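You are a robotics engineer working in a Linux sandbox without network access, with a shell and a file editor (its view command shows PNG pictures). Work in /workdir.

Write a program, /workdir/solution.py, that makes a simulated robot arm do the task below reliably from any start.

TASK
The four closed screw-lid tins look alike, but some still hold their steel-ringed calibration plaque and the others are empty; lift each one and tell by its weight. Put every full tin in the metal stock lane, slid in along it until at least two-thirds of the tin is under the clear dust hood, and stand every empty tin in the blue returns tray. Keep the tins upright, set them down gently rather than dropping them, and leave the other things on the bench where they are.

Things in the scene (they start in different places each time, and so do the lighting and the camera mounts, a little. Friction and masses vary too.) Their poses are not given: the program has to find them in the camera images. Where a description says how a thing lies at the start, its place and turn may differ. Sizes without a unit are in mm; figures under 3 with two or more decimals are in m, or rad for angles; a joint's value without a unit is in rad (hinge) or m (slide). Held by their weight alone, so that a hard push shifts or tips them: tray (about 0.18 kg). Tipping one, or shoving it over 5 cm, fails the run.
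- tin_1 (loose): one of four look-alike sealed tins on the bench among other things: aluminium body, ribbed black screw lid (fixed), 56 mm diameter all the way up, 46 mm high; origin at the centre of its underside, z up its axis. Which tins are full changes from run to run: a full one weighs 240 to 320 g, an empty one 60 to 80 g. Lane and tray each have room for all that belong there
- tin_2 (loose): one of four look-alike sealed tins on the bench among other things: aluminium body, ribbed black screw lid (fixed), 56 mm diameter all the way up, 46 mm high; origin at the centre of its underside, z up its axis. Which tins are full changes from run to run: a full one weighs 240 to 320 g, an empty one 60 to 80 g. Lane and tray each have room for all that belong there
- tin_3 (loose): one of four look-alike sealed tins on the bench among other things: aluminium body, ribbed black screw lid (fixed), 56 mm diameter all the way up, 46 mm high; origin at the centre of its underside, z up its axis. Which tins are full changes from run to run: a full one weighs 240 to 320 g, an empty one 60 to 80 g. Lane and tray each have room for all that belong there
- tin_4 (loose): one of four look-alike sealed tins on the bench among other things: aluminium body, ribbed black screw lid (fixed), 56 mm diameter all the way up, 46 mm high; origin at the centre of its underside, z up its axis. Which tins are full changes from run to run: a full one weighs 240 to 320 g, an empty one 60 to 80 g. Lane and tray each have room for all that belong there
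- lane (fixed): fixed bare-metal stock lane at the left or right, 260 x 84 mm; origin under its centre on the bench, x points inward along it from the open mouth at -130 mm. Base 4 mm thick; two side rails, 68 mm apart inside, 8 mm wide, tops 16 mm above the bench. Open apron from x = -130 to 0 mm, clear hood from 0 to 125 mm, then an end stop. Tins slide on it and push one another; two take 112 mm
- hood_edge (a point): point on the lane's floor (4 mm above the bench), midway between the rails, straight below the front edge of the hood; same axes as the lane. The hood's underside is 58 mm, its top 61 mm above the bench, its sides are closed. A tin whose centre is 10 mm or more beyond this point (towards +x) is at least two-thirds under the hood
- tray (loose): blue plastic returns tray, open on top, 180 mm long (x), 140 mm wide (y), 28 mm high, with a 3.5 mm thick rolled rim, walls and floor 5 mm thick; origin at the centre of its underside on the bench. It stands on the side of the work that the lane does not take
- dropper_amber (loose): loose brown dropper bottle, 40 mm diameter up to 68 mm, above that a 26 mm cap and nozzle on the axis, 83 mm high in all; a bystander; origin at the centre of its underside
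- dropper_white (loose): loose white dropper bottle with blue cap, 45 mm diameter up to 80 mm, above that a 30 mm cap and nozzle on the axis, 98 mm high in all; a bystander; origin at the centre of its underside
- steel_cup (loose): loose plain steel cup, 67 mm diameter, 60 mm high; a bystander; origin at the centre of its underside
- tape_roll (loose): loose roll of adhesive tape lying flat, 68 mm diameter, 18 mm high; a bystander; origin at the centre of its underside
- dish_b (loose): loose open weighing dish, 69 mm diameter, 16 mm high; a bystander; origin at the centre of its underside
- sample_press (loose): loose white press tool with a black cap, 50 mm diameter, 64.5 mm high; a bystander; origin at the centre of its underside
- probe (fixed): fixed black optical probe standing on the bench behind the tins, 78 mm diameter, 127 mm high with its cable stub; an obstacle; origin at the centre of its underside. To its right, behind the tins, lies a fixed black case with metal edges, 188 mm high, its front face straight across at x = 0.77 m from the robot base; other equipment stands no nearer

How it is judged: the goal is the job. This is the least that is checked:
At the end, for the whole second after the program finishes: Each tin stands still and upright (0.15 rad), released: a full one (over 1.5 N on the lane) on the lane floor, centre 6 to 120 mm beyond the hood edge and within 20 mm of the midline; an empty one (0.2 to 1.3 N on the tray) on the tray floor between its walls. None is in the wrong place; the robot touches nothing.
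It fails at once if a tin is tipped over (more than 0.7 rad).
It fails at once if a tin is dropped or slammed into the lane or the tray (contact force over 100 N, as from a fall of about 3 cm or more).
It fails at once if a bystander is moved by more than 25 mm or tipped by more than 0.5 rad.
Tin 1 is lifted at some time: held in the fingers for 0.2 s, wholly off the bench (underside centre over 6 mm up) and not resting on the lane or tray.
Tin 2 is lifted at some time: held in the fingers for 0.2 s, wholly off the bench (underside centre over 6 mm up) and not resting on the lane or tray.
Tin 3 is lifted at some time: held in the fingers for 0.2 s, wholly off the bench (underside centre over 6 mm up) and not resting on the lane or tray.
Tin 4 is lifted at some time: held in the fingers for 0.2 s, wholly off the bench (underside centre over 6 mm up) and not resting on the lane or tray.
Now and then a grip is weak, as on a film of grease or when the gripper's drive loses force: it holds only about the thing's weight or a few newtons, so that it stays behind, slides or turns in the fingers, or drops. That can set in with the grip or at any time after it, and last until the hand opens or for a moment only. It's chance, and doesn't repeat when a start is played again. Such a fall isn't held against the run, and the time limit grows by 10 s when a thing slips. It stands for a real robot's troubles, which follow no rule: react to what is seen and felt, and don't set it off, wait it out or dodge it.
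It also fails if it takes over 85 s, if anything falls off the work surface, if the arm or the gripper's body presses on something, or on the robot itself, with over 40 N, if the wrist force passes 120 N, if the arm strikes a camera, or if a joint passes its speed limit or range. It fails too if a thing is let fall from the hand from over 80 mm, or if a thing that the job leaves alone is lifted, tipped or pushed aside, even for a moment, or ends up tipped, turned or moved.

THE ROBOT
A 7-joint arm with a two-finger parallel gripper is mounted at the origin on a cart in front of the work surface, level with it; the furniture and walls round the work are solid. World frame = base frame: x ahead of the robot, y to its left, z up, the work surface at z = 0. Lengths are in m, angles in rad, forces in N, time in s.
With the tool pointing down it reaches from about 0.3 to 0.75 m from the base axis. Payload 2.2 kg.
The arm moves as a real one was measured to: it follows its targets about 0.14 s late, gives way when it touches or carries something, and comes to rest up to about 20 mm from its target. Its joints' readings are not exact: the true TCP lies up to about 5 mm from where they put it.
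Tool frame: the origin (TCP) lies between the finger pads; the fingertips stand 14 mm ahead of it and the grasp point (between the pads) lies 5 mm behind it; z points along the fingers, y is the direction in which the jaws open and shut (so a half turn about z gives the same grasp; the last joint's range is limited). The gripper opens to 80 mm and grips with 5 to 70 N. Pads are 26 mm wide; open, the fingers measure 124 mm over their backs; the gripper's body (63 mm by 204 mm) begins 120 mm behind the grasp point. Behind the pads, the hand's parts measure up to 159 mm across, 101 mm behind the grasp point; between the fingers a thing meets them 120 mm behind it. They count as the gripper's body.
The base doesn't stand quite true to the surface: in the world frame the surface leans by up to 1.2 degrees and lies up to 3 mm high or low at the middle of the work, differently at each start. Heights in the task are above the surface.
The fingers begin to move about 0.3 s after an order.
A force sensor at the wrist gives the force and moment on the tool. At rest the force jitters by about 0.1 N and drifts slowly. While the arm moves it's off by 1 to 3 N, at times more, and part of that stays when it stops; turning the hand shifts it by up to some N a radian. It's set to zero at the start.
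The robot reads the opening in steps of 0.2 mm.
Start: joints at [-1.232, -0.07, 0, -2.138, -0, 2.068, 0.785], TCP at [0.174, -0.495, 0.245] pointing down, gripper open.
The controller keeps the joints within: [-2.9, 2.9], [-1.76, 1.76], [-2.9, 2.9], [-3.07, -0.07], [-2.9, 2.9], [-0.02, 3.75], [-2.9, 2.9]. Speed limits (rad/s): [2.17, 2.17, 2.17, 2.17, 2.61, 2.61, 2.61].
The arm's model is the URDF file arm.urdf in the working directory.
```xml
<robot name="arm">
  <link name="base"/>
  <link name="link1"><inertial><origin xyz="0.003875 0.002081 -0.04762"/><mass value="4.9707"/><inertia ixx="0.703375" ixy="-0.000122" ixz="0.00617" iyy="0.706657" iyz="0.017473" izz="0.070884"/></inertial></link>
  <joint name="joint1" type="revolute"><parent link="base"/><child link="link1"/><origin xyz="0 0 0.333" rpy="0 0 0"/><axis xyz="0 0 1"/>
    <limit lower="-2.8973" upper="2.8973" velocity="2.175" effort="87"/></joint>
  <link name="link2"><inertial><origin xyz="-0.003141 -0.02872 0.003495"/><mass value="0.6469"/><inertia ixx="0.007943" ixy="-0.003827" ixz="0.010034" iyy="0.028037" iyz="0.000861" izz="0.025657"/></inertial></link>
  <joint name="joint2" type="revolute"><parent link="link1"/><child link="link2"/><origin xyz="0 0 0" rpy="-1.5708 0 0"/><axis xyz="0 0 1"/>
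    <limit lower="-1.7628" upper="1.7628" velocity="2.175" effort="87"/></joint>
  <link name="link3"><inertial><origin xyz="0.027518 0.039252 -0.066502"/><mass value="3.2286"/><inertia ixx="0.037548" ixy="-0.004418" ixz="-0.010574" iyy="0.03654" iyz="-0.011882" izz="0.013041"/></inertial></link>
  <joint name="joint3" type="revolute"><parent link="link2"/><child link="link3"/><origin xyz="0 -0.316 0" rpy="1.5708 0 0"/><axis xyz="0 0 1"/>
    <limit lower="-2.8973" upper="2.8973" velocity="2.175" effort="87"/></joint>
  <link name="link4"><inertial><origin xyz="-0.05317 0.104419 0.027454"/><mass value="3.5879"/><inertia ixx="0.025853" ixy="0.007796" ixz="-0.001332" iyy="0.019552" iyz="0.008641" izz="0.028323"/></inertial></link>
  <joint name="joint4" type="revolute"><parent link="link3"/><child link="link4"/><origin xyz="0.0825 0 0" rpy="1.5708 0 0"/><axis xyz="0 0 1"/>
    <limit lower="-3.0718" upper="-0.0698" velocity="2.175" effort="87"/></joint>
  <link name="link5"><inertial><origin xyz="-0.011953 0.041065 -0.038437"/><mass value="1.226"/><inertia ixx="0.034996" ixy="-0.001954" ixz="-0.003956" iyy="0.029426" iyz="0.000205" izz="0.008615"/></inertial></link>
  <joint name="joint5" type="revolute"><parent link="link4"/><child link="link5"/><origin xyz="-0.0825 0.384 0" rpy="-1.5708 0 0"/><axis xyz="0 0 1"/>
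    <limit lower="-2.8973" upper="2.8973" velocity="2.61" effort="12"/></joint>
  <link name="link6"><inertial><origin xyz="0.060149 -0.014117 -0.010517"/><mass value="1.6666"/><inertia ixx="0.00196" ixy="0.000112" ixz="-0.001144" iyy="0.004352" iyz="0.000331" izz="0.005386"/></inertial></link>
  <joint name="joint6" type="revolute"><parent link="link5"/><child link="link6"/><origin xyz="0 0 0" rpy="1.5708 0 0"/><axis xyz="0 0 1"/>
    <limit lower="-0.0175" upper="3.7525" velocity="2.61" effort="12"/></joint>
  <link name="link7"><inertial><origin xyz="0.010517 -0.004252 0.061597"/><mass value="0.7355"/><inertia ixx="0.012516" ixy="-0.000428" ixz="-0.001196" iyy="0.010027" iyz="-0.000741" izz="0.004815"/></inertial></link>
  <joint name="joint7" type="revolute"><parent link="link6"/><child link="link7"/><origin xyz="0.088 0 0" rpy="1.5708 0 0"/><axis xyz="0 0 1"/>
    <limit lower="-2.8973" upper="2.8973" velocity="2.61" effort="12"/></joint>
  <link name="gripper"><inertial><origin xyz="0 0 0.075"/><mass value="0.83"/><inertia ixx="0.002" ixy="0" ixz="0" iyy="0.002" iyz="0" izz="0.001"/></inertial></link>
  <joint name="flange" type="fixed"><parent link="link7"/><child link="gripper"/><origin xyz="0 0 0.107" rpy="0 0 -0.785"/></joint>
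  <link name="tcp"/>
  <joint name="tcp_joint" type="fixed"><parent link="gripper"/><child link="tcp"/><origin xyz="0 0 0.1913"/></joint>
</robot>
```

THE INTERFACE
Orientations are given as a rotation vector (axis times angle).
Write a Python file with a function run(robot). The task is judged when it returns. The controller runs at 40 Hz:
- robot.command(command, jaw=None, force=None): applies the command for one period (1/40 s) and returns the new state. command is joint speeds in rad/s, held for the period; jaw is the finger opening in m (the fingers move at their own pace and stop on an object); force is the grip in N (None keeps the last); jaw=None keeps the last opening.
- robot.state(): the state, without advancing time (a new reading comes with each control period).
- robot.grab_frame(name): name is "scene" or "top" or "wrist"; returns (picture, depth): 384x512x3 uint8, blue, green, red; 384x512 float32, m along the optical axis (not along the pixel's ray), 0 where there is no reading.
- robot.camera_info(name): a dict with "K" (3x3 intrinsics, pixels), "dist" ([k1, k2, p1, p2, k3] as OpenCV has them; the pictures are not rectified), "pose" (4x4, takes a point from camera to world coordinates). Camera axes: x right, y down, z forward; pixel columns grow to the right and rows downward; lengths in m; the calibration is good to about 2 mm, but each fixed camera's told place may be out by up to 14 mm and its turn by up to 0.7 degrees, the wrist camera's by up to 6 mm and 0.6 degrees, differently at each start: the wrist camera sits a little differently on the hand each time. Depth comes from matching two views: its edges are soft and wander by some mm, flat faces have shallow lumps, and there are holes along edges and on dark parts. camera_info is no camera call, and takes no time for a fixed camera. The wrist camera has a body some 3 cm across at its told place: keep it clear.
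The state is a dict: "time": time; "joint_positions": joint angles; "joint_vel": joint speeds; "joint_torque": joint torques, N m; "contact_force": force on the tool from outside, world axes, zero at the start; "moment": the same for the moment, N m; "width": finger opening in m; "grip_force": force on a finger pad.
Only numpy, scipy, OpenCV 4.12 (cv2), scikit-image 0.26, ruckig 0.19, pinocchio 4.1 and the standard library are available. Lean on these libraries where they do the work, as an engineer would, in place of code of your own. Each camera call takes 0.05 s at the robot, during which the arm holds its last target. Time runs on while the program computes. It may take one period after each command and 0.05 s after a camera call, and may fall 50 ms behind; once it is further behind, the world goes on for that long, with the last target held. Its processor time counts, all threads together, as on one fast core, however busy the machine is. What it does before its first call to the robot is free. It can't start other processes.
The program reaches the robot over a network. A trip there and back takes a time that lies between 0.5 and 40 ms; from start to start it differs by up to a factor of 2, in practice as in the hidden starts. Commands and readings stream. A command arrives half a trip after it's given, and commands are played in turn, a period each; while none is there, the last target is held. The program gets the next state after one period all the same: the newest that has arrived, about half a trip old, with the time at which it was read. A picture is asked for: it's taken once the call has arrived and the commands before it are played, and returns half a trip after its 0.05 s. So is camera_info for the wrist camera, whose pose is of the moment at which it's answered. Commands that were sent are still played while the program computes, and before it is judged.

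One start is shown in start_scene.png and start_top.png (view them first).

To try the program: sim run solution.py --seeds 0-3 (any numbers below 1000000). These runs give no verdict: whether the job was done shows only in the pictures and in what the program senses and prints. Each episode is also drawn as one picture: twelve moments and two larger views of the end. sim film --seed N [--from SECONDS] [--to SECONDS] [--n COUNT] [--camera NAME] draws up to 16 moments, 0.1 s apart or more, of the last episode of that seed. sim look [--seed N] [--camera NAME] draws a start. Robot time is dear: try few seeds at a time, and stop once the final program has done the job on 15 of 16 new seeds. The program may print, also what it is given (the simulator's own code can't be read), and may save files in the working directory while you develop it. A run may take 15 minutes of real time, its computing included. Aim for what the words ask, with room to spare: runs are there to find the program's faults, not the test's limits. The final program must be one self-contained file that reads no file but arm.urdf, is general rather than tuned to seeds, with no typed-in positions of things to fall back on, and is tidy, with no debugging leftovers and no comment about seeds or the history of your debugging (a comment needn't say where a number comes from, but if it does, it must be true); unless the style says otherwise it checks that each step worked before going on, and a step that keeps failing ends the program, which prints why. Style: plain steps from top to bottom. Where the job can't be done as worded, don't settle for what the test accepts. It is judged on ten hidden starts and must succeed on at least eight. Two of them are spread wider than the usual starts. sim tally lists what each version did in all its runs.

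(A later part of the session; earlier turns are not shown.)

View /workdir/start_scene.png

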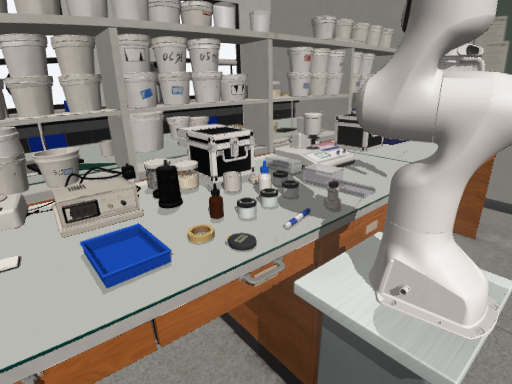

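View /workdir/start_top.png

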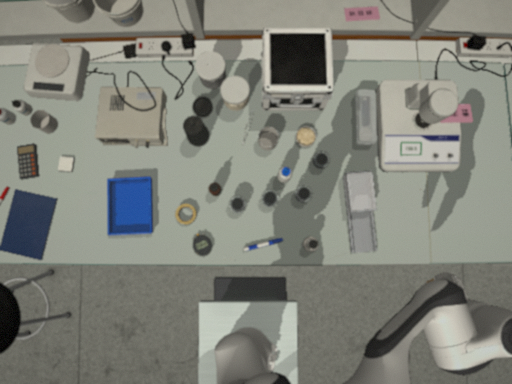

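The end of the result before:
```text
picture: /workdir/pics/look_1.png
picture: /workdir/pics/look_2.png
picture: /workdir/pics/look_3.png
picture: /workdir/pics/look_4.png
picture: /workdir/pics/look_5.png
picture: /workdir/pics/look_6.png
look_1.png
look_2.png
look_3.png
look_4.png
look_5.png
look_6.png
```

```bash
cd /workdir; python3 -c "
import cv2,numpy as np,pickle,glob
ims=[cv2.imread('pics/look_%d.png'%s) for s in range(1,7)]
print(ims[0].shape)
cv2.imwrite('m.png',np.vstack([np.hstack(ims[:3]),np.hstack(ims[3:])]))
d=pickle.load(open(sorted(glob.glob('data/*'))[1],'rb'))
r=[]
for n in ('top','scene','wrist'):
    (im,dp),ci=d[n]
    lo,hi={'top':(1.15,1.45),'scene':(0.4,1.6),'wrist':(0.1,1.3)}[n]
    c=cv2.applyColorMap(np.clip((dp-lo)/(hi-lo)*255,0,255).astype('uint8'),cv2.COLORMAP_TURBO);c[dp==0]=0
    r.append(np.vstack([im,c]))
cv2.imwrite('m2.png',np.hstack(r))
"
```

View /workdir/m.png

View /workdir/m2.png

```text
(384, 512, 3)
```

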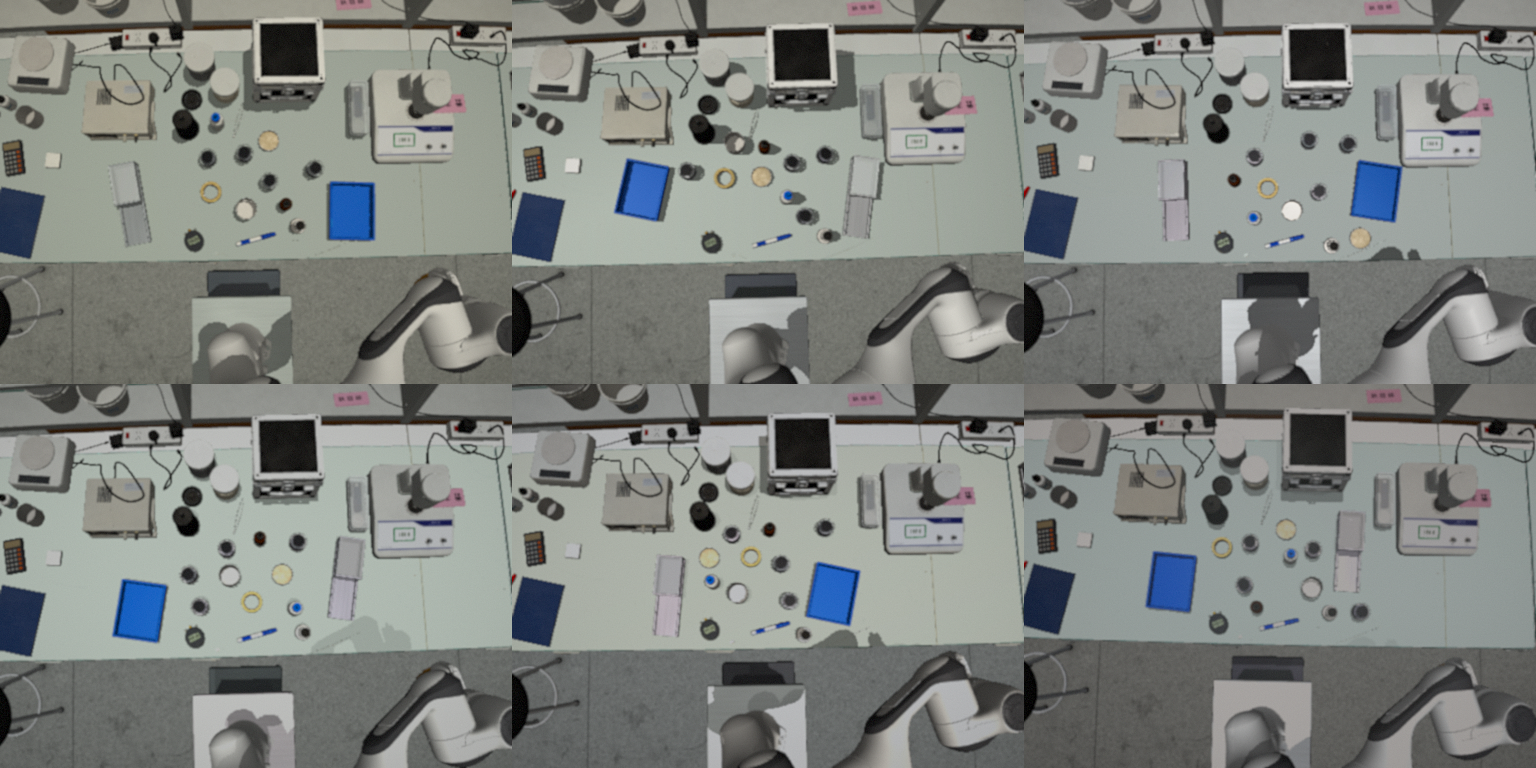

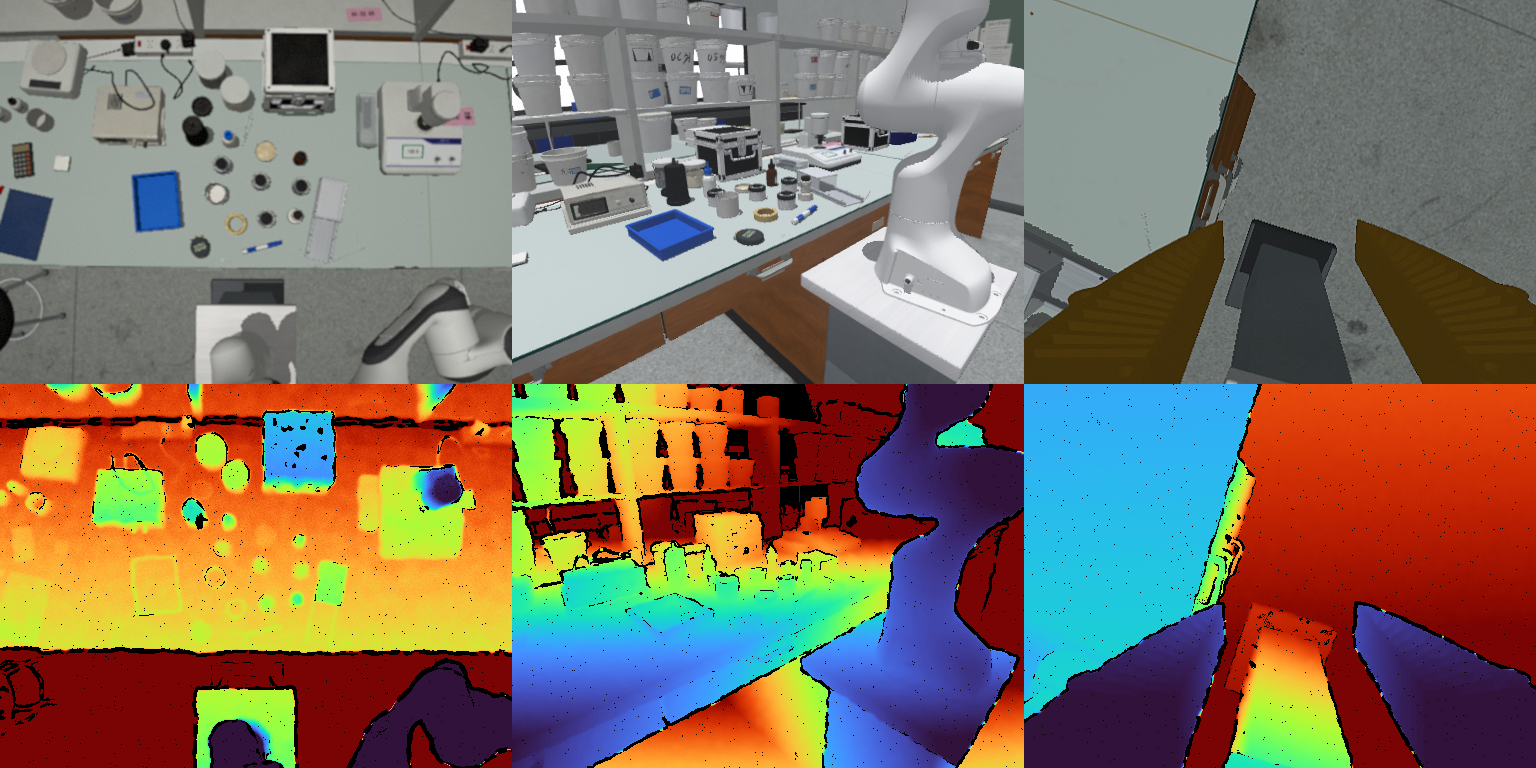

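```bash
cd /workdir; cat > vis.py <<'E'
import numpy as np,cv2,pickle,glob
def rays(ci):
    u,v=np.meshgrid(np.arange(512.),np.arange(384.))
    p=cv2.undistortPoints(np.stack([u,v],-1).reshape(-1,1,2),ci['K'],ci['dist']).reshape(384,512,2)
    return np.dstack([p,np.ones((384,512))])
def cloud(dp,ci,T=None):
    T=ci['pose'] if T is None else T
    return (rays(ci)*dp[...,None])@T[:3,:3].T+T[:3,3]
def plane(P):
    m=np.abs(P[:,2])<0.04
    c=np.array([0,0,np.median(P[m,2])])
    A=np.c_[P[:,:2],np.ones(len(P))]
    for t in (0.02,0.012,0.008,0.005,0.004):
        m=np.abs(A@c-P[:,2])<t
        c=np.linalg.lstsq(A[m],P[m,2],rcond=None)[0]
    return c,np.std((A@c-P[:,2])[m])
def col(h,lo=-0.01,hi=0.11):
    return cv2.applyColorMap(np.clip((h-lo)/(hi-lo)*255,0,255).astype('uint8'),cv2.COLORMAP_TURBO)
E
python3 -c "
from vis import *
R=[]
for f in sorted(glob.glob('data/c*')):
    d=pickle.load(open(f,'rb'))
    (im,dp),ci=d['top'];P=cloud(dp,ci)
    m=(dp>0)&(P[...,0]>0.3)&(P[...,0]<0.8)&(abs(P[...,1])<0.55)
    c,s=plane(P[m]);print(c,s)
    h=P[...,2]-P[...,0]*c[0]-P[...,1]*c[1]-c[2]
    k=col(h);k[dp==0]=0
    R.append(cv2.resize(np.hstack([im[90:270,100:390],k[90:270,100:390]]),None,fx=3,fy=3,interpolation=cv2.INTER_NEAREST))
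    (im,dp),ci=d['wrist'];cv2.imwrite(f[5:7]+'w.png',im)
cv2.imwrite('m.png',np.vstack(R))
"
```

View /workdir/m.png

```text
[-0.02072125  0.0066801   0.00257573] 0.0021295926204682914
[-0.00319236  0.0126388   0.0052221 ] 0.0021367621643601825
```

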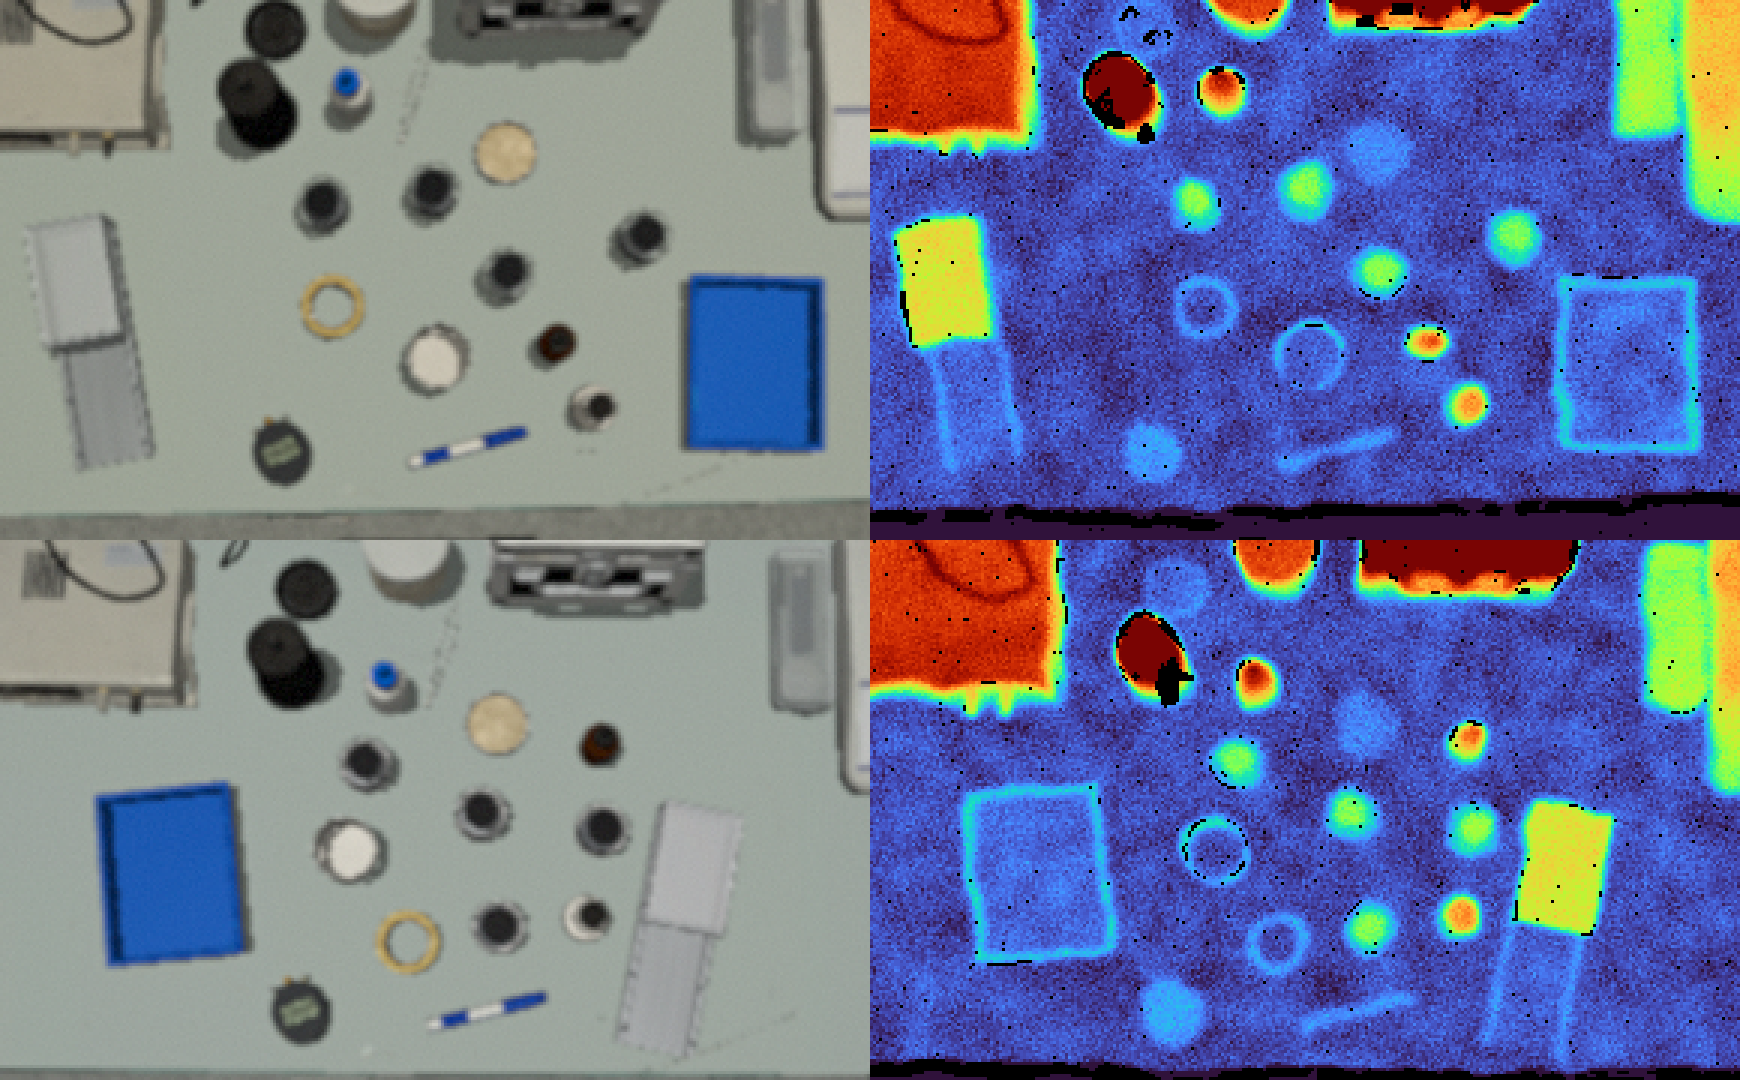

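```bash
cd /workdir; cat > exp1.py <<'E'
import numpy as np, pickle, time, os, pinocchio as pin
from scipy.spatial.transform import Rotation as Rot
M=pin.buildModelFromUrdf('arm.urdf');D=M.createData();F=M.getFrameId('tcp');DT=0.025
def fk(q):
    pin.framesForwardKinematics(M,D,q);return D.oMf[F].homogeneous.copy()
def down(yaw): return Rot.from_euler('z',yaw).as_matrix()@np.diag([1.,-1,-1])
def ik(p,R,q):
    q=q.copy()
    for i in range(50):
        T=fk(q);e=np.r_[p-T[:3,3],pin.log3(R@T[:3,:3].T)]
        if np.abs(e).max()<1e-5:break
        J=pin.computeFrameJacobian(M,D,q,F,pin.LOCAL_WORLD_ALIGNED);J[:,2]=0
        q+=J.T@np.linalg.solve(J@J.T+1e-5*np.eye(6),e)
    return q
def run(robot):
    L=[];PICS=[]
    S={'q':robot.state()['joint_positions'].copy(),'tag':''}
    def step(q,**k):
        s=robot.command((q-S['q'])/DT,**k);S['q']=q.copy();L.append(dict(s,qt=q.copy(),tag=S['tag']))
    def hold(t,**k):
        S['tag']='hold'
        for i in range(int(t/DT)):step(S['q'],**k)
    def mj(q1,T):
        S['tag']='move'
        q0=S['q'].copy();n=int(T/DT)
        for i in range(1,n+1):
            s=i/n;s=s**3*(10-15*s+6*s*s);step(q0+(q1-q0)*s)
    def go(p,yaw,T): mj(ik(np.array(p),down(yaw),S['q']),T)
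    def pic(n='wrist'):
        PICS.append((n,robot.grab_frame(n),robot.camera_info(n),robot.state()))
    pic('top');pic()
    go([0.45,-0.2,0.32],0,1.8);hold(.6);pic()
    go([0.5,0.0,0.32],0,1.0);hold(.6);pic()
    go([0.45,0.25,0.32],0,1.0);hold(.6);pic()
    go([0.47,0.3,0.17],0,1.0);hold(.6);pic()
    go([0.5,0.0,0.17],0,1.3);hold(.6);pic()
    go([0.47,-0.28,0.17],0,1.3);hold(.6);pic()
    hold(1.2,jaw=0.0);pic();hold(1.2,jaw=0.056);pic();hold(1,jaw=0.08)
    for p,yaw in (([0.45,-0.1],0.6),([0.65,0.0],-0.5),([0.38,0.1],0)):
        go(p+[0.28],yaw,1.5);hold(.5);pic()
        go(p+[0.17],yaw,1.0);hold(1);pic()
        for k in range(2):
            go(p+[0.195],yaw,.5);hold(1)
            go(p+[0.17],yaw,.5);hold(1)
        go(p+[0.28],yaw,1.0);hold(1)
    pickle.dump((L,PICS),open('data/e1_%d.pkl'%(int(time.time()*1000)%100000),'wb'))
E
time sim run exp1.py --seeds 0-1; ls data pics
```

```text
seed 0: ran (52.58 s)
  peaks (forces smoothed over 0.04 s; joint_speed as a share of its limit): {'wrist_N': 2.61, 'joint_speed': 0.62}
seed 1: ran (52.51 s, 0.08 s of it while the program computed)
  peaks (forces smoothed over 0.04 s; joint_speed as a share of its limit): {'wrist_N': 2.53, 'joint_speed': 0.62}
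seed 0 drawn, picture: /workdir/pics/film_4_0.png
seed 1 drawn, picture: /workdir/pics/film_4_1.png
2 run
data:
c0_6252.pkl
c1_6367.pkl
e1_91700.pkl
e1_94209.pkl

pics:
film_4_0.png
film_4_1.png
look_1.png
look_2.png
look_3.png
look_4.png
look_5.png
look_6.png

real	1m33.339s
user	0m0.041s
sys	0m0.005s
```

```bash
cd /workdir; python3 -c "import matplotlib; print(matplotlib.__version__)"; cat >> vis.py <<'E'
def plot(t,rows,fn,W=1800,H=220):
    cols=[(0,0,255),(0,150,0),(255,0,0),(0,0,0),(200,0,200),(200,150,0),(0,150,255)]
    out=[]
    for name,Y in rows:
        Y=np.asarray(Y,float).reshape(len(t),-1);im=np.full((H,W,3),255,'uint8')
        lo,hi=np.nanmin(Y),np.nanmax(Y);hi+=1e-9
        X=((t-t[0])/(t[-1]-t[0])*(W-60)+55).astype(int)
        st=10**np.floor(np.log10((hi-lo)/2.5)); st*= 2 if (hi-lo)/st>12 else 1
        for g in np.arange(np.ceil(lo/st)*st,hi,st):
            y=int(H-10-(g-lo)/(hi-lo)*(H-20));cv2.line(im,(55,y),(W,y),(225,)*3);cv2.putText(im,'%.3g'%round(g,6),(0,y+4),0,.4,(0,0,0))
        ts=2 if t[-1]-t[0]>25 else 1
        for g in np.arange(np.ceil(t[0]),t[-1],ts):
            x=int((g-t[0])/(t[-1]-t[0])*(W-60)+55);cv2.line(im,(x,0),(x,H),(225,)*3);cv2.putText(im,'%d'%g,(x,H-2),0,.4,(0,0,0))
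        for j in range(Y.shape[1]):
            cv2.polylines(im,[np.c_[X,(H-10-(Y[:,j]-lo)/(hi-lo)*(H-20)).astype(int)].astype('int32')],False,cols[j])
        cv2.putText(im,name,(70,14),0,.5,(0,0,0));im[-1]=0;out.append(im)
    cv2.imwrite(fn,np.vstack(out))
E
python3 -c "
from vis import *
from exp1 import *
for i,f in enumerate(sorted(glob.glob('data/e1*'))):
    L,P=pickle.load(open(f,'rb'))
    g=lambda k:np.array([l[k] for l in L])
    t=g('time');p=np.array([fk(q)[:3,3] for q in g('joint_positions')]);pt=np.array([fk(q)[:3,3] for q in g('qt')])
    ptd=np.vstack([pt[:1]]*6+[pt[:-6]]);qd=np.vstack([g('qt')[:1]]*6+[g('qt')[:-6]])
    tau=g('joint_torque')-np.array([pin.computeGeneralizedGravity(M,D,q).copy() for q in g('joint_positions')])
    plot(t,[('p',p),('err mm',(p-ptd)*1000),('qerr',g('joint_positions')-qd),('F',g('contact_force')),('M',g('moment')),('tau',tau),('w',g('width'))],'p%d.png'%i)
    ims=[x[1][0] for x in P][1:13]
    cv2.imwrite('w%d.png'%i,np.vstack([np.hstack(ims[k:k+3]) for k in (0,3,6,9)]))
"
```

View /workdir/p0.png

View /workdir/p1.png

View /workdir/w0.png

View /workdir/pics/film_4_0.png

```text
Traceback (most recent call last):
  File "<string>", line 1, in <module>
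    import matplotlib; print(matplotlib.__version__)
    ^^^^^^^^^^^^^^^^^
ModuleNotFoundError: No module named 'matplotlib'
```

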